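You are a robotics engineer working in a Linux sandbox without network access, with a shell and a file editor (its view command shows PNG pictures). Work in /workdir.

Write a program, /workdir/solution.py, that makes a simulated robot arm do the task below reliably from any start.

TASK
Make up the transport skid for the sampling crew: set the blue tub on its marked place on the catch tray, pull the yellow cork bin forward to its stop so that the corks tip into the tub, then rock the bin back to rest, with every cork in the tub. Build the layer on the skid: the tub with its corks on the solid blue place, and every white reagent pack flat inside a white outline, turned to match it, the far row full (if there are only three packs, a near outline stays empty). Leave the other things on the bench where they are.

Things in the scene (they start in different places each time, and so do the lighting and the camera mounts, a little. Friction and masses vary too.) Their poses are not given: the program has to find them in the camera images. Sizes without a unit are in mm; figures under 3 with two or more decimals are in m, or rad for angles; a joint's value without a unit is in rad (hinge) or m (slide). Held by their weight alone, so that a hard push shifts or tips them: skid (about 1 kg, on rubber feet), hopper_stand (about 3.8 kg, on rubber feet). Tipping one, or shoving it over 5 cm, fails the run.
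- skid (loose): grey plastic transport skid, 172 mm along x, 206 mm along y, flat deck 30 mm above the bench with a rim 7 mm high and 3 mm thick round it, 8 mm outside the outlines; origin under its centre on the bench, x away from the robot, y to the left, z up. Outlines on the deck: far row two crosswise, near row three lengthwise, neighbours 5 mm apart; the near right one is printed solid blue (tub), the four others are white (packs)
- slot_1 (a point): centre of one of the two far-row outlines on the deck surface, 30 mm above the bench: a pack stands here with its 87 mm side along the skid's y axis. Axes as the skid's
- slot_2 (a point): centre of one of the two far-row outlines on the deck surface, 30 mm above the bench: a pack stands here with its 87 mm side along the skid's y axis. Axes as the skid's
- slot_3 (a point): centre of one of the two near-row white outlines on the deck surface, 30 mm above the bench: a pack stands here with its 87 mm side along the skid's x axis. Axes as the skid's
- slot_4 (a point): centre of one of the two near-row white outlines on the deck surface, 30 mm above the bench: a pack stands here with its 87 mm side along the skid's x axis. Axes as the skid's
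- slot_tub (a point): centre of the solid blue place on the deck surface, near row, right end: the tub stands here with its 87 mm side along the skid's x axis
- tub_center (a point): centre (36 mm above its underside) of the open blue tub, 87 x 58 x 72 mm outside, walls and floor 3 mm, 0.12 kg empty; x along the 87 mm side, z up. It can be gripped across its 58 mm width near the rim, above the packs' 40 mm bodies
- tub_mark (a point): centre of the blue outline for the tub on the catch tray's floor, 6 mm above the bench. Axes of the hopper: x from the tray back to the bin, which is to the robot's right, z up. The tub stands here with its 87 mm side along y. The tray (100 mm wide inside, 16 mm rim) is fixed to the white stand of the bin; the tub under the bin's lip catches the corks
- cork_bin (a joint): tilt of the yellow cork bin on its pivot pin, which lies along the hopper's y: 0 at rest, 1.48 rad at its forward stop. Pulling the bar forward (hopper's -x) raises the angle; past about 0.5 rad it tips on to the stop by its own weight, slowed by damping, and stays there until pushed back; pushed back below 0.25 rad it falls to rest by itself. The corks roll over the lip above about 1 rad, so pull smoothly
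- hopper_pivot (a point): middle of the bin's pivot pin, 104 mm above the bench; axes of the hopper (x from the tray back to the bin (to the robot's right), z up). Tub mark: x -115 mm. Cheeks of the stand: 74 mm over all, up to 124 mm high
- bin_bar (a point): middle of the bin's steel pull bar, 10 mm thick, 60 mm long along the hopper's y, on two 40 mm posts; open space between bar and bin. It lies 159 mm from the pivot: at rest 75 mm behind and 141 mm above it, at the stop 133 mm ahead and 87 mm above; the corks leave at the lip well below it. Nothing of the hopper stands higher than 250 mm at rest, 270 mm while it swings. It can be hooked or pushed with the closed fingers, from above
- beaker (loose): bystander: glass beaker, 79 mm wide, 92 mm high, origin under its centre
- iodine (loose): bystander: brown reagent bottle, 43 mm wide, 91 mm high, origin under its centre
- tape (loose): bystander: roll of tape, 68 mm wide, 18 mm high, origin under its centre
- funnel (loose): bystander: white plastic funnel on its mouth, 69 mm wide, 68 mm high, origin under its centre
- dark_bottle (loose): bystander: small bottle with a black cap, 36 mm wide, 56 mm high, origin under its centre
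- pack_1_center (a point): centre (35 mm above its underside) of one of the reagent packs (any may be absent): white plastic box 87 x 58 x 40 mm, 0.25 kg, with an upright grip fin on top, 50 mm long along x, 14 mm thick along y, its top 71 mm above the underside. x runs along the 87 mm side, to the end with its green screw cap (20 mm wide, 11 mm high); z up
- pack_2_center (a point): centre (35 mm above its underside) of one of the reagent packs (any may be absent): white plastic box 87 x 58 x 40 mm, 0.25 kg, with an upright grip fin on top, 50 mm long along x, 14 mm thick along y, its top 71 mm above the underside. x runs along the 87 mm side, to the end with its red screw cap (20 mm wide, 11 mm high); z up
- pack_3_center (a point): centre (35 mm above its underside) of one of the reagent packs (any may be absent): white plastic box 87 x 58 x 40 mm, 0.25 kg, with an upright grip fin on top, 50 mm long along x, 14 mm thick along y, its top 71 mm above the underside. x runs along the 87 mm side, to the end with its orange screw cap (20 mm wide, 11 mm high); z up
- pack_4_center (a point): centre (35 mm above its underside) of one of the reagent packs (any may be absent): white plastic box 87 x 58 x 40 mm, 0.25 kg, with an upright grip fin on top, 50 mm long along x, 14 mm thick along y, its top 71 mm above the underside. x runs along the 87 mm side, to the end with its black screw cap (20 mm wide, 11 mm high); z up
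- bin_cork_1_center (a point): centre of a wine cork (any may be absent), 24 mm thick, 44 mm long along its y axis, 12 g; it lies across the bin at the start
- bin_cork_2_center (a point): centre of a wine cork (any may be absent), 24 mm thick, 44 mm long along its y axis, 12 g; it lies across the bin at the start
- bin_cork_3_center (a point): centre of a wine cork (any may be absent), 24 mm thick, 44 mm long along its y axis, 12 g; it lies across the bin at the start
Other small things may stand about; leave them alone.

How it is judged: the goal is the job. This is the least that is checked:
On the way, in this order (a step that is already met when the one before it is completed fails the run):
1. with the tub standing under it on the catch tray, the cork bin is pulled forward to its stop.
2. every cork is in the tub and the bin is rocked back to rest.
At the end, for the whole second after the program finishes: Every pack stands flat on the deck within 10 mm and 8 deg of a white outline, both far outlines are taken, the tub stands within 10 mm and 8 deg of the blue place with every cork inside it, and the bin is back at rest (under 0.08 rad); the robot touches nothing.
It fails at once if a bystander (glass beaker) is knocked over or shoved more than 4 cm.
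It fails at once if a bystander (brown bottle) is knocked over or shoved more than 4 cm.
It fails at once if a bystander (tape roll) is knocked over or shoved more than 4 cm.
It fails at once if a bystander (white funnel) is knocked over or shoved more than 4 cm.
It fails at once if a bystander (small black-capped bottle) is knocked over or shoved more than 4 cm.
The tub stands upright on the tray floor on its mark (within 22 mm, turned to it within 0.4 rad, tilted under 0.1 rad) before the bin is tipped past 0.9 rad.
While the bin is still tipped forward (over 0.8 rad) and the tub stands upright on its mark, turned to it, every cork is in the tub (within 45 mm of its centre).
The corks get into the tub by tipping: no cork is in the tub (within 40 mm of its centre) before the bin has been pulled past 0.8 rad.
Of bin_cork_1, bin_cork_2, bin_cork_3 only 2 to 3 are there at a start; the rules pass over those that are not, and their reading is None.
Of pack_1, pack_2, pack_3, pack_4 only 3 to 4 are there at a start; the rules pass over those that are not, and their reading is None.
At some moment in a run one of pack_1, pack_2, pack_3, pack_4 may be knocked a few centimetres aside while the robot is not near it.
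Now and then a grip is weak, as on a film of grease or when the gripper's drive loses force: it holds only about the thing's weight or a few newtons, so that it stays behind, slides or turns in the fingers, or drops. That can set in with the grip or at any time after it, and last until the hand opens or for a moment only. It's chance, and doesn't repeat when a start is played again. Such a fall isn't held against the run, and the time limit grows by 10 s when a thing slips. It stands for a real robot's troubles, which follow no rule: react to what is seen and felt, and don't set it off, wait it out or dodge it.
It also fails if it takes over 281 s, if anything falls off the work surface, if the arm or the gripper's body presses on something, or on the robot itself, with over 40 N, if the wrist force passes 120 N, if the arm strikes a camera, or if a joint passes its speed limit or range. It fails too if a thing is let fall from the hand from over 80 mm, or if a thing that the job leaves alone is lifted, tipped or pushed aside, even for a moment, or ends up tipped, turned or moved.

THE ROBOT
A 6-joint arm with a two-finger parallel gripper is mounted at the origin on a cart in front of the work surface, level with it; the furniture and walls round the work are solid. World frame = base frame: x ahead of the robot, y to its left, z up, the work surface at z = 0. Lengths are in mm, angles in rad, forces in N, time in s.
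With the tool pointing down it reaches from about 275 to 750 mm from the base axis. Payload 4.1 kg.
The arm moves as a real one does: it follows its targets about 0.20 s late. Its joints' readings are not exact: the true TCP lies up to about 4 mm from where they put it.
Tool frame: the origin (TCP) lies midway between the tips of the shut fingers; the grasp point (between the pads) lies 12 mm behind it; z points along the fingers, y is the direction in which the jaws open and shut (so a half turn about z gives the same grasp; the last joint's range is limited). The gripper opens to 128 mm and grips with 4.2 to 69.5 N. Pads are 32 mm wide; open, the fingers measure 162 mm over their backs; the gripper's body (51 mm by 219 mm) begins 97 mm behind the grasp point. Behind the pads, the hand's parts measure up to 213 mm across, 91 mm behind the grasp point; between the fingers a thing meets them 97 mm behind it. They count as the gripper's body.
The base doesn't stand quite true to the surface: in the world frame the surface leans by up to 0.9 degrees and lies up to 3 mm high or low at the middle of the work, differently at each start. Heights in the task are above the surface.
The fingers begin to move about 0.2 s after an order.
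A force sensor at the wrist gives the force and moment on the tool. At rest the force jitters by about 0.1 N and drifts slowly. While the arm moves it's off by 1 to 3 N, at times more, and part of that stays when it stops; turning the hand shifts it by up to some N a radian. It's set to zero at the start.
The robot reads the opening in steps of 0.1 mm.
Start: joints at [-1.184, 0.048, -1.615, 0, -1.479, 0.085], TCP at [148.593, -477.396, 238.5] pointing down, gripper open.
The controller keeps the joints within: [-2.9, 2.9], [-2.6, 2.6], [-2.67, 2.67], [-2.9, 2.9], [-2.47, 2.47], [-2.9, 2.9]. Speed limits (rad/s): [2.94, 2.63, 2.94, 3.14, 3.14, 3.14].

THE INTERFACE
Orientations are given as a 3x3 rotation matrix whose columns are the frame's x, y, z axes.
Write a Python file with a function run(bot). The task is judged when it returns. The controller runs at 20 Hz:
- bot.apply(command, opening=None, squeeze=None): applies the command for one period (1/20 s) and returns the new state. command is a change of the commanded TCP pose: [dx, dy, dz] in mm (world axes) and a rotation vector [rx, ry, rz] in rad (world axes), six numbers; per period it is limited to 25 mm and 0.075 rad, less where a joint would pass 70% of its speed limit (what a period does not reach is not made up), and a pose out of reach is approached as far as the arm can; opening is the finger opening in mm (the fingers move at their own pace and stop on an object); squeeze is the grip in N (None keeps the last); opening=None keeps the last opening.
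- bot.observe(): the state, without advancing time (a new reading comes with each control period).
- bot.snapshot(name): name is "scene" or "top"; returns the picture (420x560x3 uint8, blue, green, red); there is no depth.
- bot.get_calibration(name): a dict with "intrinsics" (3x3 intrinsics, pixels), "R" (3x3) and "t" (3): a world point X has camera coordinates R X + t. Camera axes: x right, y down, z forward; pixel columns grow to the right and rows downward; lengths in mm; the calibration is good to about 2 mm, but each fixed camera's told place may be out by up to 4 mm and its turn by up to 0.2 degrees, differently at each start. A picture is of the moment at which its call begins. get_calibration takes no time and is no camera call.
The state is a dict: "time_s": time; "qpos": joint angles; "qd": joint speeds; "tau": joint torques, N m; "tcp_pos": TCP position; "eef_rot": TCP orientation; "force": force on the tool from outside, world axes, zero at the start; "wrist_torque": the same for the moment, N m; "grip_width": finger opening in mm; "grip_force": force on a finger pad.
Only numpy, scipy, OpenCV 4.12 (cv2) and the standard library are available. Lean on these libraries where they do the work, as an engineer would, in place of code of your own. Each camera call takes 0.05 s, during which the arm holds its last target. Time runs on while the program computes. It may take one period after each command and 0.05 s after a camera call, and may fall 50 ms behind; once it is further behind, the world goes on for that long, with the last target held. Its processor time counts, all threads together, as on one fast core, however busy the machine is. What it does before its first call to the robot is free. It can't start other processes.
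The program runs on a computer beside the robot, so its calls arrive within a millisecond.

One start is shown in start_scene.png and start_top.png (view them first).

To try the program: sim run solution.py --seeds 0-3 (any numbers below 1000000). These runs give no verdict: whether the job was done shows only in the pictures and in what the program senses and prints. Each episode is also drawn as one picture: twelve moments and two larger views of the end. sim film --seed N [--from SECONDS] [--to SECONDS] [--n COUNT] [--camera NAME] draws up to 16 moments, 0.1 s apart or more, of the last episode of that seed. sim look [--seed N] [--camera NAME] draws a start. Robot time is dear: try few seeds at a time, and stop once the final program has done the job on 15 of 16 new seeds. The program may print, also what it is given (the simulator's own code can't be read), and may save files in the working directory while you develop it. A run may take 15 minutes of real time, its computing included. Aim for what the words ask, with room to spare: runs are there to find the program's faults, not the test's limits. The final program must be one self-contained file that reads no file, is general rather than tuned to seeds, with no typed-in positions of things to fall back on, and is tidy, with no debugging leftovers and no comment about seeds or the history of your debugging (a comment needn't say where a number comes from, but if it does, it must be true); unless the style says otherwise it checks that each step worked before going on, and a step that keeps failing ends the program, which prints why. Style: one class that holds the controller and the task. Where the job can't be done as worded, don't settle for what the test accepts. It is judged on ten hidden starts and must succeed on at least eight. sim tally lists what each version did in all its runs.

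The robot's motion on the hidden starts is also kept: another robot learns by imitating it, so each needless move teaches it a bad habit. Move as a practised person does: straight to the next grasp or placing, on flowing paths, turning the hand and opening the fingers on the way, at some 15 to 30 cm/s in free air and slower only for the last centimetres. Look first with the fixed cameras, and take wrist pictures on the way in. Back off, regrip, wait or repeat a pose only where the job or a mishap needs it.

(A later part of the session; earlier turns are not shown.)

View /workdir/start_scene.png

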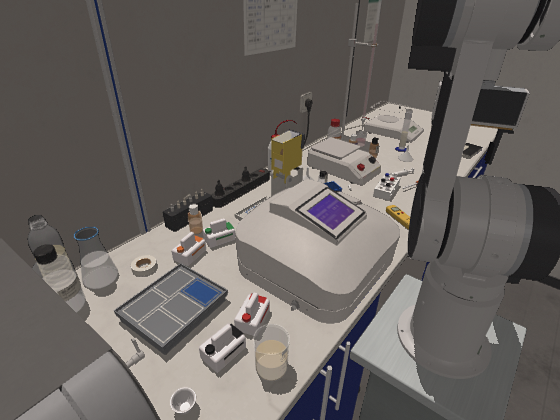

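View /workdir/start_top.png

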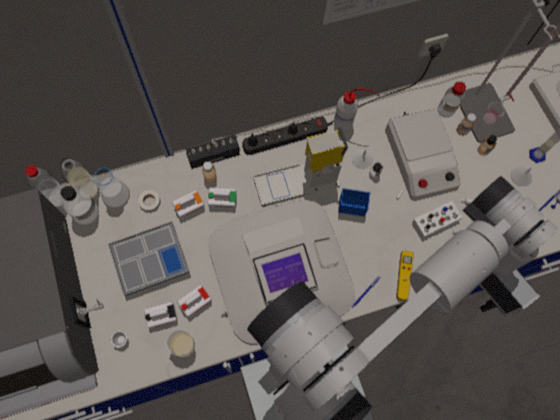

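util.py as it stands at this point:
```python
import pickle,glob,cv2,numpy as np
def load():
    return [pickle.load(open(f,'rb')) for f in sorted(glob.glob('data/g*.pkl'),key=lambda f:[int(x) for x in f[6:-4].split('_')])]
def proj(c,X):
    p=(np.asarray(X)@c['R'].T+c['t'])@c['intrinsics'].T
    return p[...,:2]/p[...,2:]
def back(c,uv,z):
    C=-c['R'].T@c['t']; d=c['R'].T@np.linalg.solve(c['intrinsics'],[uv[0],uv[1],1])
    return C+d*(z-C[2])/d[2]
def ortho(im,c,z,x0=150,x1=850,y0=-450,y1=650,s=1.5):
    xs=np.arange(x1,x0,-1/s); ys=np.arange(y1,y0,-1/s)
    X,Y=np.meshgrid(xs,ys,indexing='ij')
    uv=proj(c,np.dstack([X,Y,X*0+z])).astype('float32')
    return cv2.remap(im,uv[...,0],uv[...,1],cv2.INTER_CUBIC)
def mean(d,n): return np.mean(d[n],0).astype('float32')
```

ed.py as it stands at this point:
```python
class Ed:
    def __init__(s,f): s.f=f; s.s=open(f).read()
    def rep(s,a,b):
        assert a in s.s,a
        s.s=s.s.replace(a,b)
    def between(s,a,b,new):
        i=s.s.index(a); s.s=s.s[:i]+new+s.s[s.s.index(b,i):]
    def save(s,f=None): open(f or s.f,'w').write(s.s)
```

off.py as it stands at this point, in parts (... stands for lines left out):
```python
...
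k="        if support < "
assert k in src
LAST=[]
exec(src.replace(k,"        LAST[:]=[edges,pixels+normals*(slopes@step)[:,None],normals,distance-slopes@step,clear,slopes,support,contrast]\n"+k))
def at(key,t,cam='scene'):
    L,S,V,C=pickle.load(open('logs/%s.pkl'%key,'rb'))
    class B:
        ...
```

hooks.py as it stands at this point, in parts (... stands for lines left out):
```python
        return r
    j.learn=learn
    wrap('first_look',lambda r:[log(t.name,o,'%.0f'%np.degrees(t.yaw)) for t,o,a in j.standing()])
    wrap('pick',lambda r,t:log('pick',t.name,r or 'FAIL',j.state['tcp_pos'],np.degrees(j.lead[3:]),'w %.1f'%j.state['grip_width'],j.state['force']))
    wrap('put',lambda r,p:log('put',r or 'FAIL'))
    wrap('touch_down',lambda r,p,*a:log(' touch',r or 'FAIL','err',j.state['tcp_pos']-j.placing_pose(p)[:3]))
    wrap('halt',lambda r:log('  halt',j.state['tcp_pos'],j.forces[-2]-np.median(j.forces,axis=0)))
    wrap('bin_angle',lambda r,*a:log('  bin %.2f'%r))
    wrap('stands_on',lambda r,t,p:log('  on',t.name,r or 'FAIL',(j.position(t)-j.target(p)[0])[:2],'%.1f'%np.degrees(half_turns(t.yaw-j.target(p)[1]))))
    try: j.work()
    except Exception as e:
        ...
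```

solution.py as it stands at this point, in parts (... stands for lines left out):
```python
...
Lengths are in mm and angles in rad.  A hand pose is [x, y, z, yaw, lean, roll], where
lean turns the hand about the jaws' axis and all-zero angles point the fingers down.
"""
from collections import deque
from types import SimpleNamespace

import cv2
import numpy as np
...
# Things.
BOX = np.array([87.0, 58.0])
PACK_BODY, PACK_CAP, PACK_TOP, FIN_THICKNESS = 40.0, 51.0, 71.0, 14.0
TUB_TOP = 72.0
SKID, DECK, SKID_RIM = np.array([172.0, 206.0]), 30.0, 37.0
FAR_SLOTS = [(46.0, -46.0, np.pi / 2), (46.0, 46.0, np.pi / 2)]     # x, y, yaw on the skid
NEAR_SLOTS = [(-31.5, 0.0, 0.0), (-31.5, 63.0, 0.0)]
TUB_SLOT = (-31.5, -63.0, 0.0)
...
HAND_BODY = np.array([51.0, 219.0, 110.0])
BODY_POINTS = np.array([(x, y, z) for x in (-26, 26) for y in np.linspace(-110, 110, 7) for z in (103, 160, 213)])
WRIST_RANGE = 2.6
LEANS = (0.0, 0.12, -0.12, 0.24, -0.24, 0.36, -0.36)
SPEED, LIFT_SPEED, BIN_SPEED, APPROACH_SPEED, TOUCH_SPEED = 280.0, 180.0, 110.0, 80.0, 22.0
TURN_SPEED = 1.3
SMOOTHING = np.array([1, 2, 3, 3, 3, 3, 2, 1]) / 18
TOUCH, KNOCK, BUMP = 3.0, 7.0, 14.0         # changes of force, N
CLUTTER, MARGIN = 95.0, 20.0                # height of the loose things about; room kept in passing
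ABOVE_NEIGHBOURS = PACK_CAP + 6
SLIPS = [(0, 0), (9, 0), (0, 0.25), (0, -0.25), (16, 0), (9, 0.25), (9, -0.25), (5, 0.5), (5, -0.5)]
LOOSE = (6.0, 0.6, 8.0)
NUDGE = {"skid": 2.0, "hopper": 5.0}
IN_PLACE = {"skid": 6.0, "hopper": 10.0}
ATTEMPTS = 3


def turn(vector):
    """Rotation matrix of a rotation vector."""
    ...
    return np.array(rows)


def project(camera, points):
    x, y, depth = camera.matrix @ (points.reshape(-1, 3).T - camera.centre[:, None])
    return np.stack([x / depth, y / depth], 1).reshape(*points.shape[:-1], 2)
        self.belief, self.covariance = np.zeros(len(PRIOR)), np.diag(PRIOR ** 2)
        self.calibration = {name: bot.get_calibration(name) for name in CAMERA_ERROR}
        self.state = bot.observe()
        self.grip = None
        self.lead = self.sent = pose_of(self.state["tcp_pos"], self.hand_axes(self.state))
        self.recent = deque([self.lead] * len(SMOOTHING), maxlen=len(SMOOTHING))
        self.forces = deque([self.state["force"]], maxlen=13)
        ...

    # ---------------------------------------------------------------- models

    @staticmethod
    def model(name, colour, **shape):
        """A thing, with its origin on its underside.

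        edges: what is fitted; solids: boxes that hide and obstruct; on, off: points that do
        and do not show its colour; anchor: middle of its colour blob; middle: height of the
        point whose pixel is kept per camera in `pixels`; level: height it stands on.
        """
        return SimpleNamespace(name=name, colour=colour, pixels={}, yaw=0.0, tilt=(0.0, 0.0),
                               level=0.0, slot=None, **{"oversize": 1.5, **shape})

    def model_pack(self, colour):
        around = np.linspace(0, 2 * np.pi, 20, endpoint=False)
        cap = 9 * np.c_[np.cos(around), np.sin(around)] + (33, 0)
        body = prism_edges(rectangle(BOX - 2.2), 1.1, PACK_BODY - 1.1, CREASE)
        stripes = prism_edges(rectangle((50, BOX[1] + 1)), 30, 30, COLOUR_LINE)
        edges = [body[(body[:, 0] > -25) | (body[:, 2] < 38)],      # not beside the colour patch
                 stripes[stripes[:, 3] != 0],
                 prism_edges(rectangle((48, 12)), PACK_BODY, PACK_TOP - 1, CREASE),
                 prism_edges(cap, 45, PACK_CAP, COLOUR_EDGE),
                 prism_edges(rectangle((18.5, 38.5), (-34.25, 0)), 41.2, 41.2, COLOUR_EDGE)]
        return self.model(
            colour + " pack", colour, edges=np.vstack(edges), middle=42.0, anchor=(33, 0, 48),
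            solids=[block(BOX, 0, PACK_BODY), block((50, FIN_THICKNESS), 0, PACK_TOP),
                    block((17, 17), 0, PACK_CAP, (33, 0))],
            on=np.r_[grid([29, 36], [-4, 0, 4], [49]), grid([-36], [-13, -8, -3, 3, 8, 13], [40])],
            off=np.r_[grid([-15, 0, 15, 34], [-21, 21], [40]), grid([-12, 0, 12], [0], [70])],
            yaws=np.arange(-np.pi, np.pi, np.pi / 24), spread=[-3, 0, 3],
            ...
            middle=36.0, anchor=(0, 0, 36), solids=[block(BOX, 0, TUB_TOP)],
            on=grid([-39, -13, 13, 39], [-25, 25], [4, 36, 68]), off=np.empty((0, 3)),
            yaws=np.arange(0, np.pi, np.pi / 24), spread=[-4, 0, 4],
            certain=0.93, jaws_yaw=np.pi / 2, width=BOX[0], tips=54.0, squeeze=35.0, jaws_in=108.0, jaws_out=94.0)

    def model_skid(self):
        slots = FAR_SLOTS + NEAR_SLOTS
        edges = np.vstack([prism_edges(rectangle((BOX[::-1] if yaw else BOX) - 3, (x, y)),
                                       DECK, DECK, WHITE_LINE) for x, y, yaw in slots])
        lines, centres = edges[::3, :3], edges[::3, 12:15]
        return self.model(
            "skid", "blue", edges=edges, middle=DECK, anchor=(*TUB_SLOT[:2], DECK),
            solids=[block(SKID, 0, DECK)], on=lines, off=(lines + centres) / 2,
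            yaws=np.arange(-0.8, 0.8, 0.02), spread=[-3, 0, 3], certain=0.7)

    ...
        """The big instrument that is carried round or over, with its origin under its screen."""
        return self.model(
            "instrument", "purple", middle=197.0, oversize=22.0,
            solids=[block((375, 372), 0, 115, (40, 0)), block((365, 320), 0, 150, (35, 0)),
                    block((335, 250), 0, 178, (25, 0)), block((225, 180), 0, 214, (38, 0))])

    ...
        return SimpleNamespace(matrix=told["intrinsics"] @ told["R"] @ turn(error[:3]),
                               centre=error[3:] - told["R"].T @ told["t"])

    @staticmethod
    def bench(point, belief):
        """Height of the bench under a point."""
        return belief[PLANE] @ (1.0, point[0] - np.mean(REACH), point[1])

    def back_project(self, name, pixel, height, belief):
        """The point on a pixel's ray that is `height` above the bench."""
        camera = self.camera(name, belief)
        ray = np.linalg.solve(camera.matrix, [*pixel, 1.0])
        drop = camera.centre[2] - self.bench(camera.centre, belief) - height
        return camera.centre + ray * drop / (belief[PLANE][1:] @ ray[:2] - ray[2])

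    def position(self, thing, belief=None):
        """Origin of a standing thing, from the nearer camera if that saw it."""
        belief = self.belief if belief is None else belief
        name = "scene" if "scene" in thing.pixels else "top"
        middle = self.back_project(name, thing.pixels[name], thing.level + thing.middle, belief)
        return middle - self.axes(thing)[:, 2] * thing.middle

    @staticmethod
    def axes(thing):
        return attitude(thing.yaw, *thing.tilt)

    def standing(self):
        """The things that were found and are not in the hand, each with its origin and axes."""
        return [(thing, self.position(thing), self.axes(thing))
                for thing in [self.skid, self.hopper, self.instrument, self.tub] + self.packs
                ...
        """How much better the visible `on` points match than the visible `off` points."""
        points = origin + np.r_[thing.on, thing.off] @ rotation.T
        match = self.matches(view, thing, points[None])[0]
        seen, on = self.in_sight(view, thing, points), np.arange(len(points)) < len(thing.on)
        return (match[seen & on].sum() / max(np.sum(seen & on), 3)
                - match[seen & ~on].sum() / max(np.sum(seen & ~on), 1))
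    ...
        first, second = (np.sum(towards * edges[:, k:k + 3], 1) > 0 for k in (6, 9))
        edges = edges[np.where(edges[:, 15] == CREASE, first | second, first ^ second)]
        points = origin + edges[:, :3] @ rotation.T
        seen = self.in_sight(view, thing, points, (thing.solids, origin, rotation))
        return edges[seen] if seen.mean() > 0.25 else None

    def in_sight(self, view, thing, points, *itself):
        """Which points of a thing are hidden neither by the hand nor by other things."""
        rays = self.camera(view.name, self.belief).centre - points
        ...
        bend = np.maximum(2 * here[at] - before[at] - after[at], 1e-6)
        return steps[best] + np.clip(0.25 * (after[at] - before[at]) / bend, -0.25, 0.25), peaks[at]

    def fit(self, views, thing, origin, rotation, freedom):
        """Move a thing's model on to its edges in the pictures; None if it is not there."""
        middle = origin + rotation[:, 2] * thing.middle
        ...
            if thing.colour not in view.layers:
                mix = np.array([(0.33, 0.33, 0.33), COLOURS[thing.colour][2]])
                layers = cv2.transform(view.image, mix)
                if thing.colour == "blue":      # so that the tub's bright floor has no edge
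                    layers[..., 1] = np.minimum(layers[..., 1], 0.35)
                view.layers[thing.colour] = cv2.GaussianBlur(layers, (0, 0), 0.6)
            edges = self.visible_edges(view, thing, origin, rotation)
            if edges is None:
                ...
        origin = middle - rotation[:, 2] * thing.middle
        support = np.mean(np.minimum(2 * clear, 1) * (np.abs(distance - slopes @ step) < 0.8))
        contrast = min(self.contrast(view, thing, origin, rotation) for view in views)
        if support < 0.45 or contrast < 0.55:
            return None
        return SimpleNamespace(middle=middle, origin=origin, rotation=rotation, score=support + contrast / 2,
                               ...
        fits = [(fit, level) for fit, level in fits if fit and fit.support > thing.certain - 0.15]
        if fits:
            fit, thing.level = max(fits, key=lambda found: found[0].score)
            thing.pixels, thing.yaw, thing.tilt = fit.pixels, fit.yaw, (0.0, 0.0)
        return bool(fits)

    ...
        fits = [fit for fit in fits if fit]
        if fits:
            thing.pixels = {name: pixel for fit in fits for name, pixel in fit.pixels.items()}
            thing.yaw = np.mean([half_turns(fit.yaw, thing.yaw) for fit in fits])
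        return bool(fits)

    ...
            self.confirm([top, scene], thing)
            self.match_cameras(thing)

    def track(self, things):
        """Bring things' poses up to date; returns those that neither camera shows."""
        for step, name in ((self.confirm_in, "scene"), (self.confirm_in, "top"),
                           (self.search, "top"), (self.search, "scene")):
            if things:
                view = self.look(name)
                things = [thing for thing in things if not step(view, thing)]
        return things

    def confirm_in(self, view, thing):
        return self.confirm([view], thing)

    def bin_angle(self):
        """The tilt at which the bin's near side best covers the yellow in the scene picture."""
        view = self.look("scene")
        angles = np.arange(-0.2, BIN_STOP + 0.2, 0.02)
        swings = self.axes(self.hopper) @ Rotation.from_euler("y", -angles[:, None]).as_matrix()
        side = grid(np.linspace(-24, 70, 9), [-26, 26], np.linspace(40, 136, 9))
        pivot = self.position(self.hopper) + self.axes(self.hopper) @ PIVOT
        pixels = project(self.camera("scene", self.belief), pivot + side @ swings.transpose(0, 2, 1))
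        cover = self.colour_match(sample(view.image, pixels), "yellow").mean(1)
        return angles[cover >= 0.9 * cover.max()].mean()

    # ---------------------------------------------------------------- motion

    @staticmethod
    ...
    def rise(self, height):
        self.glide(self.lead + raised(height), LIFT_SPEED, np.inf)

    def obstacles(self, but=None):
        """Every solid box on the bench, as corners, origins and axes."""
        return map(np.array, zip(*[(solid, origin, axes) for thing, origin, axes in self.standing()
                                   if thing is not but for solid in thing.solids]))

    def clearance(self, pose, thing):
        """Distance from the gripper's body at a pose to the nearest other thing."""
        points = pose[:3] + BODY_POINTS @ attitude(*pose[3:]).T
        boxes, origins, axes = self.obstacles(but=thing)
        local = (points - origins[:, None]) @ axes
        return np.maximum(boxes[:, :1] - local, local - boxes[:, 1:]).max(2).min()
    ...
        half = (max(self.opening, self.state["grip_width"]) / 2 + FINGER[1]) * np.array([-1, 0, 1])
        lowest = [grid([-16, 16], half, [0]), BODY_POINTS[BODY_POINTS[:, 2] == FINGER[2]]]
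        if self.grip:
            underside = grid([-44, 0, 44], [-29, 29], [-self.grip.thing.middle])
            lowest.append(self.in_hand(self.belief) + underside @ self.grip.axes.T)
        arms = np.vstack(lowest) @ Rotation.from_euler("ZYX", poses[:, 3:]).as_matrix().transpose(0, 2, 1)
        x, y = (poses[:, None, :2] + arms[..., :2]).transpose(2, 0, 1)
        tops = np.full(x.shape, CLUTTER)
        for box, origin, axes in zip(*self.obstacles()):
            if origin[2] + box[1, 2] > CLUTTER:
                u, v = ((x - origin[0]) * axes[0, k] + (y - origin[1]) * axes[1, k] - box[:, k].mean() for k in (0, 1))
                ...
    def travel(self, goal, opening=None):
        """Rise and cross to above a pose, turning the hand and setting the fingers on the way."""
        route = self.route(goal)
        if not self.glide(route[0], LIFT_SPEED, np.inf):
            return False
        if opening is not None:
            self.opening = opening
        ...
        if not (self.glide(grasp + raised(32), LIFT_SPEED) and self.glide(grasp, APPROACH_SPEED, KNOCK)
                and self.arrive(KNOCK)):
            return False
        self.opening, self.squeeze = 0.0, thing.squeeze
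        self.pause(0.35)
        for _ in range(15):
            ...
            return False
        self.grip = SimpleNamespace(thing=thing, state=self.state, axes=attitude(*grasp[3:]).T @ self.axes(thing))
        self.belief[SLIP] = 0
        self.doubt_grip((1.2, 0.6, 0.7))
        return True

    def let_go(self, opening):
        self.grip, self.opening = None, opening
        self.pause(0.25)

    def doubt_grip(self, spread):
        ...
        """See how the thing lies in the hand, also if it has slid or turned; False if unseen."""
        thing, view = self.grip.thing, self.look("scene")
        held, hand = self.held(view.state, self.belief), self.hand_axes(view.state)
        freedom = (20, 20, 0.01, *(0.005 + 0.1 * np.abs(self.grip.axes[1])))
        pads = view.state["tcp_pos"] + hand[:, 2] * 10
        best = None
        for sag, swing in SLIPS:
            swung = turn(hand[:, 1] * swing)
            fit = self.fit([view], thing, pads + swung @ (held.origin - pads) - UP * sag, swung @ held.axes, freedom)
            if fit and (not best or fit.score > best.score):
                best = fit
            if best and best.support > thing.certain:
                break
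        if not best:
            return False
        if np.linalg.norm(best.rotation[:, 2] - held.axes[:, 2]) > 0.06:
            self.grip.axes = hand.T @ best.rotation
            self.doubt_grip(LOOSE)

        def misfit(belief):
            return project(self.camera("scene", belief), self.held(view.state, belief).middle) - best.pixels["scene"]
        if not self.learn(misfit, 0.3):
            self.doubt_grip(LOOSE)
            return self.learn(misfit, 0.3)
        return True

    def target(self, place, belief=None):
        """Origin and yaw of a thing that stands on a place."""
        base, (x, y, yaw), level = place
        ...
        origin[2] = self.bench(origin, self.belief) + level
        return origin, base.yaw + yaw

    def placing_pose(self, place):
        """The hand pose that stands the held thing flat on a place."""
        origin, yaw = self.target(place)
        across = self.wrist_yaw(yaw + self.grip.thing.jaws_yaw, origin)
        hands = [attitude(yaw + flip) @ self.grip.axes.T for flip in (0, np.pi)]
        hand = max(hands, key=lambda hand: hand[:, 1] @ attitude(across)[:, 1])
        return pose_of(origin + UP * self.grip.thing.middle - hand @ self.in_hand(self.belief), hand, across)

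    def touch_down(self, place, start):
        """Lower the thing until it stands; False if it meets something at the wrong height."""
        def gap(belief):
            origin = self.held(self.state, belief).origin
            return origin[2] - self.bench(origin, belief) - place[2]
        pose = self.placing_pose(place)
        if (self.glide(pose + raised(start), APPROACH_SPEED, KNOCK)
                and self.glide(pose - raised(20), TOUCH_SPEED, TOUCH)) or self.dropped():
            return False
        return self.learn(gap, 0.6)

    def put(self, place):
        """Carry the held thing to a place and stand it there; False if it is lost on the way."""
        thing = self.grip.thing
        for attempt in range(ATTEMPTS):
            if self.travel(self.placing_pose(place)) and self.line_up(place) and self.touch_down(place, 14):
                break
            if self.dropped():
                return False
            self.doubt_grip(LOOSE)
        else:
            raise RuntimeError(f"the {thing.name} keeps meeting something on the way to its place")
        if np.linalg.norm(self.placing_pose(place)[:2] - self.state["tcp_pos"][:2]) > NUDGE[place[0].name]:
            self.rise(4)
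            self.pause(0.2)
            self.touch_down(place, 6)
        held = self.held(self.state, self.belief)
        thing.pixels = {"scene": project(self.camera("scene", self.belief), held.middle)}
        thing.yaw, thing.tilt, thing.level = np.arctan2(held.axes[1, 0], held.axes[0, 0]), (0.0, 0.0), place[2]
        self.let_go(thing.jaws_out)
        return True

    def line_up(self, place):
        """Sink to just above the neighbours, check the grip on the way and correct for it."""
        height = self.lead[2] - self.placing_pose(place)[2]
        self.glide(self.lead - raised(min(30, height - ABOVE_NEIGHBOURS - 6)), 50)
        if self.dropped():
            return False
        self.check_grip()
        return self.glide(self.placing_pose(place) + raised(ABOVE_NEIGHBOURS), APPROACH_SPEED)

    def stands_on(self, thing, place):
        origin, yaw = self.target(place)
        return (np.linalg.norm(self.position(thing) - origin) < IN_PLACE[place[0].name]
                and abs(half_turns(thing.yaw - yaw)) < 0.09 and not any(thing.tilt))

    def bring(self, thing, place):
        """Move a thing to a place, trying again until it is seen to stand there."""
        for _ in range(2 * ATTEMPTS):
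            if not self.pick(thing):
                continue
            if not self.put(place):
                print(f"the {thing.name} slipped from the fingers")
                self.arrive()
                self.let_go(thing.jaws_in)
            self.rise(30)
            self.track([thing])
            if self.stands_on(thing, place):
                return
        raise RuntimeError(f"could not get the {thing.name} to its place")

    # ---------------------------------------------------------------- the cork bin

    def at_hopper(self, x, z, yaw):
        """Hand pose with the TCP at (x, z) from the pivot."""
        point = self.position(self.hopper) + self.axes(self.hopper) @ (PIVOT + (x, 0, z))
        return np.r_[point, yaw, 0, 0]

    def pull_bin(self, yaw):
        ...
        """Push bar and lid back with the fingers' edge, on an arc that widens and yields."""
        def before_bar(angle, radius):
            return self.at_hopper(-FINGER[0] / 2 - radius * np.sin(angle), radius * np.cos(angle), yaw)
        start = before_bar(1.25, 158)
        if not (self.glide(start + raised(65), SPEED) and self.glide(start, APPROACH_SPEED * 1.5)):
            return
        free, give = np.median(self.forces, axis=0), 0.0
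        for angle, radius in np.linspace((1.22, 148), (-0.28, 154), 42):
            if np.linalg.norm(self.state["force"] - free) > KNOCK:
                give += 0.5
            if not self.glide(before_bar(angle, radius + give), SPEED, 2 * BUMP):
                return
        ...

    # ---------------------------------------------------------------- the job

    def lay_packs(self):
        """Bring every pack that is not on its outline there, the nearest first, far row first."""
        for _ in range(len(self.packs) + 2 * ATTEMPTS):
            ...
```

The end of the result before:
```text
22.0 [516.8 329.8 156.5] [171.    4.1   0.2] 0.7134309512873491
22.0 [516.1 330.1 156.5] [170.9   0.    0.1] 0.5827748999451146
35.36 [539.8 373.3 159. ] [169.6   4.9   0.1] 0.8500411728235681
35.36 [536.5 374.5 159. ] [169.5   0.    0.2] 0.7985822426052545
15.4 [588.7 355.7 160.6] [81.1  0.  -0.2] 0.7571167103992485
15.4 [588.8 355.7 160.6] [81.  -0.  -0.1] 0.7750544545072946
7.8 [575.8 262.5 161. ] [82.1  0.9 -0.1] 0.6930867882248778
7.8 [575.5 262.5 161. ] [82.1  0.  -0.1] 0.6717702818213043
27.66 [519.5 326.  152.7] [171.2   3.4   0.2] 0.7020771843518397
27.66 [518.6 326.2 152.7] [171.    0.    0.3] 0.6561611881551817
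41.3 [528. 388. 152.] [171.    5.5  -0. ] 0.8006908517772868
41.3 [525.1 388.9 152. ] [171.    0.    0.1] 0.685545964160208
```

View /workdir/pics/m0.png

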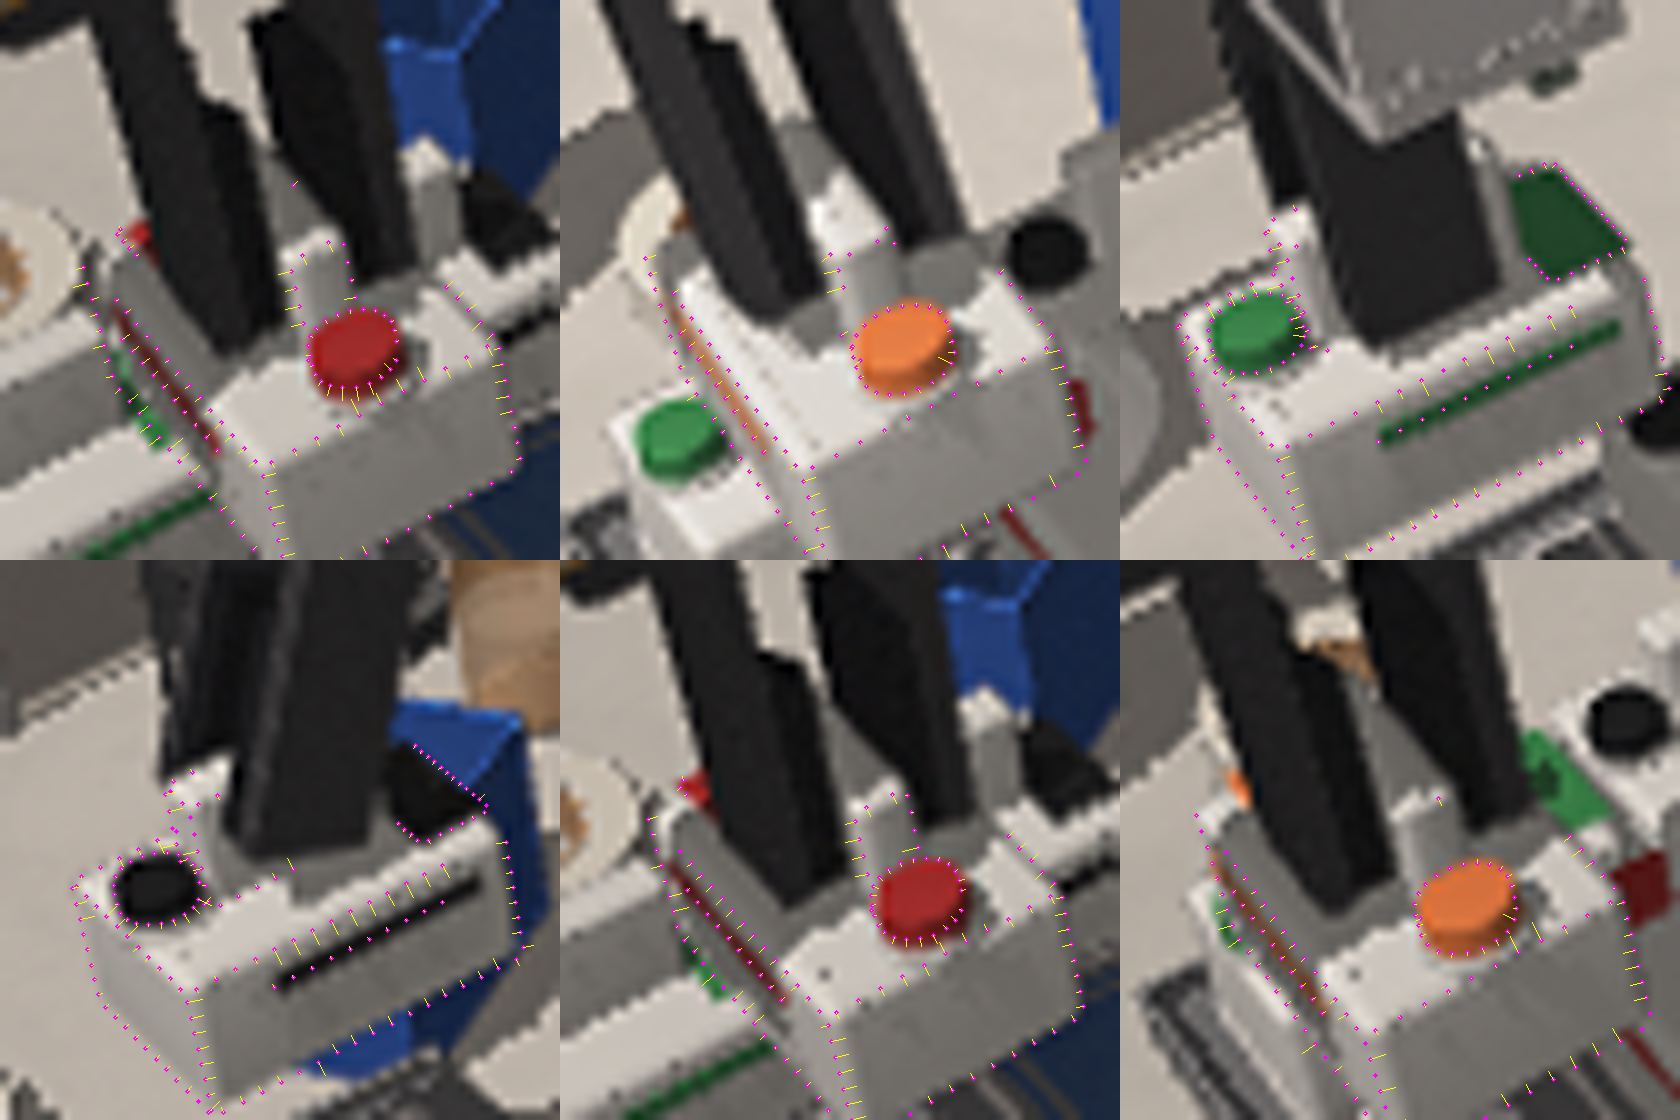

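```bash
cd /workdir; cat > cal.py <<'E'
import off,sys
from off import *
from util import load
if len(sys.argv)>1:
    exec(off.src.replace('if thing.colour == "blue":','if True:').replace(off.k,"        LAST[:]=[edges,pixels+normals*(slopes@step)[:,None],normals,distance-slopes@step,clear,slopes,support,contrast]\n"+off.k),off.__dict__); SkidJob=off.SkidJob
names='bx by btop sz fx fy ftop cx cr c0 c1 px pl pw pz fx0 cy sy'.split()
p0=np.array([84.8,55.8,38.9,30,48.3,12,70,33,9,45,51,-34.25,18.5,38.5,41.2,0,0,59])
def edges(p):
    bx,by,bt,sz,fx,fy,ft,cx,cr,c0,c1,px,pl,pw,pz,fx0,cy,sy=p
    a=np.linspace(0,2*np.pi,20,endpoint=False)
    body=prism_edges(rectangle((bx,by)),1.1,bt,CREASE); st=prism_edges(rectangle((50,sy)),sz,sz,COLOUR_LINE)
    e=np.vstack([body[(body[:,0]>-22)|(body[:,2]<bt-.1)],st[st[:,3]!=0],prism_edges(rectangle((fx,fy),(fx0,0)),40,ft,CREASE),prism_edges(cr*np.c_[np.cos(a),np.sin(a)]+(cx,cy),c0,c1,COLOUR_EDGE),prism_edges(rectangle((pl,pw),(px,0)),pz,pz,COLOUR_EDGE)])
    return np.c_[e,np.arange(len(e))]
class B:
    def __init__(s,d): s.d=d
    def observe(s): return s.d['state']
    def get_calibration(s,n): return s.d[n+'_cal']
    def snapshot(s,n): return s.d[n][0]
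cases=[]
for d in load():
    j=SkidJob(B(d)); j.first_look()
    for p in j.packs:
        for n in p.pixels: cases.append((j,j.look(n),p,j.position(p),j.axes(p),STANDING,1 if n=='scene' else .3))
for t,col,o,y in ((22.0,'red',[518,328,114.5],171),(35.36,'orange',[540,373,117],170),(15.4,'green',[589,356,118.6],81),(7.8,'black',[575.7,261.6,119],82),(27.66,'red',[520,325,110.7],171),(41.3,'orange',[528,387.7,110],171),(68.97,'red',[519,325,110],171),(58.76,'orange',[520.5,386.8,33.3],171),(25.1,'red',[509,324.8,32.7],171),(43.4,'orange',[520.5,386.5,33.9],171)):
    j,b=at('155240',t); v=j.look('scene'); v.standing=[]; p=[p for p in j.packs if p.colour==col][0]
    cases.append((j,v,p,np.array(o,float),attitude(np.radians(y)),(20,20,.01,.005,.005,.005),3))
p=p0.copy()
for it in range(5):
    E=edges(p); dE=[]
    for k in range(len(p)):
        q=p.copy(); q[k]+=1e-5; dE.append((edges(q)[:,:3]-E[:,:3])/1e-5)
    dE=np.array(dE); H=np.eye(len(p))*3.; g=H@(p0-p); sup=[]; out=[]
    for j,v,th,o,R,fr,wt in cases:
        th.edges=E[:,:16]; f=j.fit([v],th,o,R,fr); out.append(f)
        if not f: continue
        e,_,_,r,cl,sl=LAST[:6]; idx=np.abs(e[:,None,:6]-E[None,:,:6]).sum(2).argmin(1)
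        Jm=np.einsum('nk,pnk->np',sl[:,:3]@f.rotation,dE[:,idx]); w=cl/(1+(r/.6)**2)
        A=(sl.T*w)@sl+np.diag(.25/np.square([*fr,.1])); Bm=(sl.T*w)@Jm
        H+=wt*((Jm.T*w)@Jm-Bm.T@np.linalg.solve(A,Bm)); g+=wt*((Jm.T*w)@r-Bm.T@np.linalg.solve(A,(sl.T*w)@r)); sup.append(f.support)
    dd=np.array([np.r_[(a.middle-b.middle)[:2],np.degrees(a.yaw-b.yaw)] for a,b,c,d in zip(out,out[1:],cases,cases[1:]) if a and b and c[2] is d[2]])
    tl=[np.degrees(pose_of(o,j.fit([v],th,o,R,(20,20,.01,.005,.1,.005)).rotation)[4]) for j,v,th,o,R,fr,wt in cases[-10:]]
    print('%.3f'%np.mean(sup),'diff',dd.mean(0),dd.std(0),'tilt',np.array(tl)); p=p+np.linalg.solve(H,g)
print(dict(zip(names,p.round(1).tolist())))
E
export OMP_NUM_THREADS=1 OPENBLAS_NUM_THREADS=1; python3 cal.py; python3 cal.py clip
```

```text
0.761 diff [ 0.3 -0.9  0.3] [0.5 0.9 0.9] tilt [ 4.1  4.8  0.   0.9  3.9  5.2  3.5  1.  -0.2 -5.8]
0.781 diff [ 0.3 -0.9  0.4] [0.5 0.8 0.8] tilt [ 3.7  3.8 -0.5  0.4  3.   4.4  2.7  0.6 -0.9 -7.5]
0.789 diff [ 0.2 -0.9  0.4] [0.5 0.8 0.8] tilt [ 3.2  3.4 -0.9  0.   2.5  3.8  2.3  0.4 -1.2 -8.2]
0.789 diff [ 0.1 -0.8  0.4] [0.5 0.9 0.8] tilt [ 3.1  3.  -1.  -0.1  2.3  3.5  2.1  0.4 -1.7 -8.7]
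0.790 diff [ 0.1 -0.8  0.4] [0.5 0.9 0.7] tilt [ 3.   2.9 -1.  -0.1  2.1  3.5  1.9  0.4 -1.6 -9. ]
{'bx': 84.2, 'by': 55.5, 'btop': 36.6, 'sz': 29.8, 'fx': 48.1, 'fy': 11.6, 'ftop': 69.3, 'cx': 33.7, 'cr': 8.7, 'c0': 44.5, 'c1': 51.4, 'px': -34.1, 'pl': 18.9, 'pw': 38.7, 'pz': 41.5, 'fx0': 0.2, 'cy': 0.2, 'sy': 58.0}
0.768 diff [ 0.4 -0.9  0.1] [0.5 0.9 0.9] tilt [ 4.4  4.9 -0.   0.9  4.2  5.3  3.8  1.  -0.1 -6. ]
0.787 diff [ 0.3 -0.9  0.1] [0.5 0.8 0.7] tilt [ 3.8  3.8 -0.7  0.3  3.4  4.2  2.6  0.5 -0.9 -7.2]
0.795 diff [ 0.2 -0.9  0.2] [0.5 0.8 0.7] tilt [ 3.4  3.2 -1.  -0.1  2.8  3.7  2.2  0.4 -1.4 -7.9]
0.797 diff [ 0.2 -0.8  0.2] [0.5 0.8 0.7] tilt [ 3.1  2.9 -1.1 -0.2  2.5  3.4  2.   0.3 -1.5 -8.2]
0.796 diff [ 0.2 -0.8  0.2] [0.5 0.8 0.7] tilt [ 3.   2.8 -1.2 -0.2  2.4  3.3  2.   0.3 -1.7 -8.4]
{'bx': 84.1, 'by': 55.5, 'btop': 36.7, 'sz': 29.9, 'fx': 48.1, 'fy': 11.5, 'ftop': 69.4, 'cx': 33.7, 'cr': 8.9, 'c0': 44.2, 'c1': 51.4, 'px': -34.1, 'pl': 19.0, 'pw': 38.9, 'pz': 41.5, 'fx0': 0.3, 'cy': 0.2, 'sy': 58.0}
```

```bash
cd /workdir; python3 - <<'E'
from ed import Ed
e=Ed('solution.py')
e.rep("from collections import deque\n","from collections import deque\nfrom copy import copy\n")
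e.rep("+ (33, 0)\n","+ (33.7, 0)\n"); e.rep("rectangle(BOX - 2.2), 1.1, PACK_BODY - 1.1, CREASE)","rectangle(BOX - 2.7), 1.1, PACK_BODY - 3.2, CREASE)     # its corners are rounded")
e.rep("body[:, 2] < 38","body[:, 2] < 36"); e.rep("rectangle((50, BOX[1] + 1))","rectangle((50, BOX[1]))")
e.rep("rectangle((48, 12)), PACK_BODY, PACK_TOP - 1,","rectangle((48, 11.5)), PACK_BODY, PACK_TOP - 1.5,")
e.rep("prism_edges(cap, 45, PACK_CAP,","prism_edges(cap, 44.2, PACK_CAP + 0.4,")
e.rep("rectangle((18.5, 38.5), (-34.25, 0)), 41.2, 41.2","rectangle((19, 39), (-34.1, 0)), 41.5, 41.5")
e.rep('''                if thing.colour == "blue":      # so that the tub's bright floor has no edge
                    layers[..., 1] = np.minimum(layers[..., 1], 0.35)
''','''                layers[..., 1] = np.minimum(layers[..., 1], 0.35)       # lit and shaded faces alike
''')
e.between("            solids=[block((375","    # ----","""            solids=[block((378 - 2 * inset, 374 - 2 * inset), 0, top, (40, -10))
                    for inset, top in ((0, 118), (15, 138), (40, 160), (70, 180))]
            + [block((225, 180), 0, 214, (38, -13))])

""")
# skid model with rim and blue place
e.rep('''        lines, centres = edges[::3, :3], edges[::3, 12:15]
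''','''        lines, centres = edges[::3, :3], edges[::3, 12:15]
        edges = np.vstack([edges, prism_edges(rectangle(BOX - 12, TUB_SLOT[:2]), DECK, DECK, COLOUR_EDGE),
                           prism_edges(rectangle(SKID), SKID_RIM, SKID_RIM, CREASE)[::2]])
''')
e.rep("return edges[seen] if seen.mean() > 0.25 else None","return edges[seen] if seen.mean() > 0.25 or seen.sum() > 60 else None")
# blockers
e.rep("self.in_sight(view, thing, points, (thing.solids, origin, rotation))","self.in_sight(view, points, self.blockers(view, thing) + [(thing, origin, rotation)])")
e.rep("self.in_sight(view, thing, points), np","self.in_sight(view, points, self.blockers(view, thing)), np")
e.between("    def in_sight(","        boxes += ",'''    def blockers(self, view, thing):
        """What may hide a thing in a picture: the hand first, then the other things."""
        across = (view.state["grip_width"] + FINGER[1]) / 2
        solids = [block(FINGER[:2], -FINGER[2], 0, (0, y)) for y in (-across, across)]
        solids.append(block(HAND_BODY[:2], -FINGER[2] - HAND_BODY[2], -FINGER[2]))
        hand = SimpleNamespace(solids=solids, oversize=-3.0), view.state["tcp_pos"], view.state["eef_rot"]
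        return [hand] + [other for other in view.standing if other[0] is not thing]

    def in_sight(self, view, points, blockers):
        """Which points the camera sees past the blockers."""
        rays = self.camera(view.name, self.belief).centre - points
        rays /= np.linalg.norm(rays, axis=1, keepdims=True)
        boxes, oversize, bases, axes = solids_of(blockers)
''')
e.rep("def project(",'''def solids_of(placed):
    """Corners, oversize, origins and axes of all the boxes of (thing, origin, axes) entries."""
    return map(np.array, zip(*[(solid, thing.oversize, origin, axes)
                               for thing, origin, axes in placed for solid in thing.solids]))


def project(''')
e.between("    def obstacles(","    def clearance(","")
e.rep("boxes, origins, axes = self.obstacles(but=thing)","boxes, _, origins, axes = solids_of(other for other in self.standing() if other[0] is not thing)")
e.rep("for box, origin, axes in zip(*self.obstacles()):","for box, _, origin, axes in zip(*solids_of(self.standing())):")
e.between("    def track(","    def bin_angle(",'''    def track(self, things):
        """Bring the poses of things up to date, and mark those lost that should show but do not."""
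        scene = self.look("scene")
        self.follow_skid(scene)
        missing = [thing for thing in things
                   if not (thing.placed and self.behind_hand(scene, thing)) and not self.confirm([scene], thing)]
        top = self.look("top") if missing else None
        for thing in missing:
            if not (self.confirm([top], thing) or self.search(top, thing) or self.search(scene, thing)):
                thing.lost = True

    def behind_hand(self, view, thing):
        points = self.position(thing) + thing.edges[::5, :3] @ self.axes(thing).T
        return self.in_sight(view, points, self.blockers(view, thing)[:1]).mean() < 0.85

    def follow_skid(self, view):
        """Keep the pose measured on the empty skid unless the skid has clearly shifted."""
        skid = self.skid
        fit = self.fit([view], skid, self.position(skid), self.axes(skid), STANDING, least_contrast=-np.inf)
        if fit and fit.support > 0.65 and (np.linalg.norm(fit.origin - self.position(skid)) > 3
                                           or abs(fit.yaw - skid.yaw) > 0.03):
            skid.pixels, skid.yaw = fit.pixels, fit.yaw

''')
e.rep("def fit(self, views, thing, origin, rotation, freedom):","def fit(self, views, thing, origin, rotation, freedom, least_contrast=0.55):")
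e.rep("contrast < 0.55","contrast < least_contrast")
e.rep("level=0.0, slot=None, **","level=0.0, slot=None, placed=False, lost=False,\n                               **")
e.rep("thing.pixels, thing.yaw, thing.tilt = fit.pixels, fit.yaw, (0.0, 0.0)","thing.pixels, thing.yaw, thing.tilt, thing.lost = fit.pixels, fit.yaw, (0.0, 0.0), False")
e.rep("thing.yaw = np.mean([half_turns(fit.yaw, thing.yaw) for fit in fits])","thing.yaw, thing.lost = np.mean([half_turns(fit.yaw, thing.yaw) for fit in fits]), False")
e.rep("80.0, 22.0","80.0, 15.0"); e.rep("LOOSE = (6.0, 0.6, 8.0)","LOOSE = (3.0, 0.6, 8.0)")
e.rep('''NUDGE = {"skid": 2.0, "hopper": 5.0}
IN_PLACE = {"skid": 6.0, "hopper": 10.0}
''',"")
e.rep("0.36, -0.36)","0.36, -0.36, 0.48, -0.48)")
e.rep("SLIPS = [(0, 0), (9, 0), (0, 0.25), (0, -0.25), (16, 0),","SLIPS = [(0, 0), (9, 0), (16, 0), (0, 0.25), (0, -0.25),")
e.rep('''        if not self.glide(route[0], LIFT_SPEED, np.inf):
''','''        if route[0, 2] > self.lead[2] + 20:
            self.glide(self.lead + raised(12), APPROACH_SPEED, np.inf)
        if not self.glide(route[0], LIFT_SPEED, np.inf):
''')
e.between("    def pick(","        self.opening, self.squeeze = 0.0",'''    def approach(self, thing):
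        """Bring the open hand over a thing, leaning it if its body needs the room, and look again.

        Returns the grasp pose, or None if the thing is no longer under the hand.
        """
        lean = max(LEANS, key=lambda lean: min(self.clearance(self.grasp_pose(thing, lean), thing), 12)
                   - 20 * abs(lean))
        expected = self.grasp_pose(thing, lean)
        if not (self.travel(expected, thing.jaws_in) and self.glide(self.lead - raised(12), APPROACH_SPEED)):
            return None
        self.track(self.packs + [self.tub] * (thing is self.tub))
        grasp = self.grasp_pose(thing, lean)
        return grasp if np.linalg.norm((grasp - expected)[:3]) < 8 and abs((grasp - expected)[3]) < 0.15 else None

    def pick(self, thing, grasp):
        """Go down to the grasp pose and grip; False if the fingers do not close on the thing."""
        if not (self.glide(grasp + raised(32), LIFT_SPEED) and self.glide(grasp, APPROACH_SPEED, KNOCK)
                and self.arrive(KNOCK)):
            if self.lead[2] > grasp[2] + 11:
                return False
            self.rise(2)
            self.arrive(np.inf)
''')
e.rep("self.doubt_grip((1.2, 0.6, 0.7))","self.doubt_grip((1.0, 0.6, 0.7))")
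e.between("        freedom = (20, 20, 0.01, *","        def misfit",'''        pads = view.state["tcp_pos"] + hand[:, 2] * 10
        best = None
        for sag, swing in SLIPS:
            swung = turn(hand[:, 1] * swing)
            freedom = (20, 20, 0.01, *(0.003 + np.abs(swing * self.grip.axes[1])))
            fit = self.fit([view], thing, pads + swung @ (held.origin - pads) - UP * sag, swung @ held.axes, freedom)
            if fit and (not best or fit.support > best.support + 0.1):
                best = fit
            if best and best.support > thing.certain:
                break
        if not best:
            return False
        if np.linalg.norm(best.rotation[:, 2] - held.axes[:, 2]) > 0.12:
            self.grip.axes = hand.T @ best.rotation
            self.doubt_grip(LOOSE)

''')
e.rep("self.learn(misfit, 0.3)","self.learn(misfit, 0.4)")
e.between("    def target(","    def placing_pose(",'''    @staticmethod
    def place_on(base, slot, level, tolerance):
        """A place, as x, y and yaw on another thing and a height above the bench."""
        return SimpleNamespace(base=base, slot=slot, level=level, tolerance=tolerance)

    def target(self, place):
        """Origin and yaw of a thing that stands on a place."""
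        x, y, yaw = place.slot
        origin = self.position(place.base) + self.axes(place.base) @ (x, y, 0)
        origin[2] = self.bench(origin, self.belief) + place.level
        return origin, place.base.yaw + yaw

    def crowding(self, thing, place):
        """For each other loose thing: how far it reaches into a place, and the way away from it."""
        origin, yaw = self.target(place)
        axes, found = attitude(yaw), []
        for other in self.packs + [self.tub]:
            if other is not thing:
                points = (self.position(other) + FOOTPRINT @ self.axes(other).T - origin) @ axes
                depths = BOX / 2 - np.abs(points[:, :2])
                deepest = depths.min(1).argmax()
                side = depths[deepest].argmin()
                found.append((depths[deepest, side], -np.sign(points[deepest, side]) * axes[:, side], other))
        return sorted(found, key=lambda entry: -entry[0])

''')
e.rep('''        """The hand pose that stands the held thing flat on a place."""
        origin, yaw = self.target(place)
''','''        """The hand pose that stands the held thing flat on a place, clear of its neighbours."""
        origin, yaw = self.target(place)
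        origin += np.clip(sum(np.clip(depth + 3, 0, 4) * away
                              for depth, away, _ in self.crowding(self.grip.thing, place)), -4, 4)
''')
e.rep("TUB_TOP = 72.0\n","TUB_TOP = 72.0\nFOOTPRINT = np.array([(x, y, 0) for x in np.linspace(-43.5, 43.5, 7) for y in np.linspace(-29, 29, 5)])\n")
e.rep('''            underside = grid([-44, 0, 44], [-29, 29], [-self.grip.thing.middle])
''','''            underside = FOOTPRINT[::2] - UP * self.grip.thing.middle
''')
e.between("    def touch_down(","    def line_up(",'''    def touch_down(self, place, start):
        """Lower the thing, slowly from height `start`; False if it stops at the wrong height."""
        def gap(belief):
            origin = self.held(self.state, belief).origin
            return origin[2] - self.bench(origin, belief) - place.level
        pose = self.placing_pose(place)
        if (self.glide(pose + raised(start), APPROACH_SPEED, KNOCK)
                and self.glide(pose - raised(20), TOUCH_SPEED, TOUCH)) or self.dropped():
            return False
        return self.learn(gap, 0.6)

    def put(self, place):
        """Carry the held thing to a place and stand it there; False if it slips out or is blocked."""
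        thing = self.grip.thing
        for _ in range(2):
            if (self.travel(self.placing_pose(place)) and self.line_up(place)
                    and self.touch_down(place, self.height_doubt + 2 * np.sqrt(self.covariance[-1, -1]))):
                break
            if self.dropped():
                return False
            self.doubt_grip(LOOSE)
        else:
            return False
        self.height_doubt = 6.0
        if np.linalg.norm(self.placing_pose(place)[:2] - self.state["tcp_pos"][:2]) > place.tolerance / 2:
            self.rise(4)
            self.pause(0.2)
            self.touch_down(place, 5)
        self.note_pose(self.held(self.state, self.belief), place.level)
        self.let_go(thing.jaws_out)
        thing.placed = True
        return True

    def note_pose(self, held, level):
        """Record that the held thing now stands where the hand has it."""
        thing = self.grip.thing
        middle = np.r_[held.middle[:2], self.bench(held.middle, self.belief) + level + thing.middle]
        thing.pixels = {"scene": project(self.camera("scene", self.belief), middle)}
        thing.yaw, thing.tilt, thing.level = np.arctan2(held.axes[1, 0], held.axes[0, 0]), (0.0, 0.0), level

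''')
e.rep("        self.grip = None\n        self.lead","        self.grip, self.height_doubt = None, 10.0\n        self.lead")
e.between("    def stands_on(","    # ---------------------------------------------------------------- the cork",'''    def stands_on(self, thing, place):
        origin, yaw = self.target(place)
        return (np.linalg.norm(self.position(thing) - origin) < place.tolerance
                and abs(half_turns(thing.yaw - yaw)) < place.tolerance / 65 and not any(thing.tilt))

    def transfer(self, thing, place, grasp):
        """Pick a thing and put it on a place, or back where it was if that place is blocked."""
        if not self.pick(thing, grasp):
            print(f"missed the {thing.name}")
            thing.lost = True
            return
        thing.placed = thing.lost = False
        home = self.place_on(copy(thing), (0, 0, 0), thing.level, 12.0)
        if self.put(place):
            return
        if not self.dropped():
            print(f"the place for the {thing.name} is blocked")
            if self.put(home):
                return
        if not self.dropped():
            raise RuntimeError(f"cannot set the {thing.name} down")
        print(f"the {thing.name} slipped from the fingers")
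        self.let_go(thing.jaws_in)
        self.track([thing])

''')
e.rep('''        start = before_bar(1.25, 158)''','''        start = before_bar(1.3, 154)''')
e.rep('''        free, give = np.median(self.forces, axis=0), 0.0
        for angle, radius in np.linspace((1.22, 148), (-0.28, 154), 42):
            if np.linalg.norm(self.state["force"] - free) > KNOCK:
''','''        free, give = np.median(self.forces, axis=0), 0.0
        for angle, radius in np.r_[np.linspace((1.28, 148), (0.8, 153), 22), np.linspace((0.76, 153), (-0.28, 154), 27)]:
            if np.linalg.norm(self.state["force"] - free) > BUMP:
''')
e.between("    def lay_packs(","\n\ndef run",'''    def place_for(self, thing):
        """Where a thing goes next: a pack keeps its outline or gets a free one, far row first."""
        if thing is self.tub and not self.corks_tipped:
            return self.place_on(self.hopper, (0.0, 0.0, np.pi / 2), TRAY_FLOOR, 10.0)
        free = [slot for slot in FAR_SLOTS + NEAR_SLOTS if all(pack.slot != slot for pack in self.packs)]
        return self.place_on(self.skid, TUB_SLOT if thing is self.tub else thing.slot or free[0], DECK, 6.0)

    def next_thing(self):
        """The thing to move next, or None: strays on the skid, then the other packs, then the tub."""
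        def urgency(thing):
            origin = self.position(thing)
            return (thing is self.tub, not self.over_skid(origin, 10),
                    self.crowding(thing, self.place_for(thing))[0][0] > 1, np.linalg.norm(origin - self.lead[:3]))
        waiting = [thing for thing in self.packs + [self.tub] if not self.stands_on(thing, self.place_for(thing))]
        if not waiting:
            return None
        thing = min(waiting, key=urgency)
        depth, _, neighbour = self.crowding(thing, self.place_for(thing))[0]
        return neighbour if depth > 1 else thing

    def work(self):
        self.first_look()
        tries = Counter()
        while True:
            self.find_lost()
            thing = self.next_thing()
            if thing:
                place = self.place_for(thing)
                tries[thing.name, place.level] += 1
                if tries[thing.name, place.level] > 2 * ATTEMPTS:
                    raise RuntimeError(f"cannot get the {thing.name} to its place")
                grasp = self.approach(thing)
                if grasp is not None and self.next_thing() is thing:
                    thing.slot = place.slot
                    self.transfer(thing, place, grasp)
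                    self.track(self.packs)
            elif not self.corks_tipped:
                self.check_tub_on_mark()
            else:
                self.rise(max(0.0, CLEAR_VIEW - self.lead[2]))
                self.arrive()
                self.track(self.packs + [self.tub])
                self.find_lost()
                if not self.next_thing():
                    return

    def find_lost(self):
        for thing in self.packs + [self.tub]:
            if thing.lost:
                print("LOST", thing.name, self.state["time_s"])
                thing.lost = False

    def check_tub_on_mark(self):
        self.tip_corks()
        self.corks_tipped = True
        self.track(self.packs + [self.tub])
''')
e.rep("import deque","import Counter, deque")
e.rep("        self.grip, self.height_doubt = None, 10.0\n","        self.grip, self.height_doubt, self.corks_tipped = None, 10.0, False\n")
e.rep("ATTEMPTS = 3\n","ATTEMPTS = 3\nCLEAR_VIEW = 170.0\n")
e.rep("jaws_out=94.0","jaws_out=96.0")
e.rep('''        self.grip, self.opening = None, opening
        self.pause(0.25)''','''        self.grip, self.opening = None, opening
        self.pause(0.15)''')
e.save()
e=Ed('hooks.py')
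e.rep("lambda r,t:log('pick'","lambda r,t,g:log('pick'"); e.rep("j.state['force']))","j.state['force'],'clear %.0f'%j.clearance(g,t)))")
e.between("    wrap('stands_on'","    try:","""    def ons(*a):
        for t in j.packs+[j.tub]:
            p=j.place_for(t)
            if t.placed: log('  on',t.name,j.stands_on(t,p) and 'ok' or (t is j.tub and 'tray') or 'FAIL',(j.position(t)-j.target(p)[0])[:2],'%.1f'%np.degrees(half_turns(t.yaw-j.target(p)[1])))
    wrap('track',ons)
""")
e.save()
E
cat > t3.py <<'E'
from off import *
from util import load
class B:
    def __init__(s,d): s.d=d
    def observe(s): return s.d['state']
    def get_calibration(s,n): return s.d[n+'_cal']
    def snapshot(s,n): return s.d[n][0]
for d in load():
    j=SkidJob(B(d)); j.first_look(); v=j.look('scene'); s=j.skid; E=s.edges; o=[]
    for kinds in ([1],[0,1,2],[0],[2]):
        s.edges=E[np.isin(E[:,15],kinds)]; f=j.fit([v],s,j.position(s),j.axes(s),STANDING); o.append(np.r_[f.origin[:2],np.degrees(f.yaw),f.support*10])
    cl=[]
    for t in j.packs+[j.tub]:
        l=max(LEANS, key=lambda lean: min(j.clearance(j.grasp_pose(t, lean), t), 12)- 20 * abs(lean)); c=j.clearance(j.grasp_pose(t,l),t)
        if c<20 or l: cl.append((t.name,j.position(t)[:2].round().tolist(),l,round(c)))
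    print(len(j.packs),*(np.array(o[1:])-o[0]*[1,1,1,0]),'bin %.2f'%j.bin_angle(),cl)
d=load()[0]; j=SkidJob(B(d)); j.first_look()
for k,p in pickle.load(open('ex1.pkl','rb'))[1].items():
    d['scene'][0]=p[1]; print(k,'%.2f'%j.bin_angle(),end='; ')
E
python3 t3.py
```

```text
3 [-0.2  0.1 -0.1  8.9] [ 0.2  2.9 -0.7  8.4] [-1.3  0.   0.4  9.4] bin -0.04 [('tub', [529.0, -331.0], 0.0, 17)]
4 [-0.3  0.1 -0.2  9. ] [-0.1  2.5 -1.1  7.6] [-1.   0.1 -0.1  9.7] bin -0.05 [('orange pack', [673.0, 47.0], 0.0, 14), ('black pack', [515.0, -312.0], 0.48, 18)]
Traceback (most recent call last):
  File "/workdir/t3.py", line 11, in <module>
    s.edges=E[np.isin(E[:,15],kinds)]; f=j.fit([v],s,j.position(s),j.axes(s),STANDING); o.append(np.r_[f.origin[:2],np.degrees(f.yaw),f.support*10])
                                                                                                       ^^^^^^^^
AttributeError: 'NoneType' object has no attribute 'origin'
```

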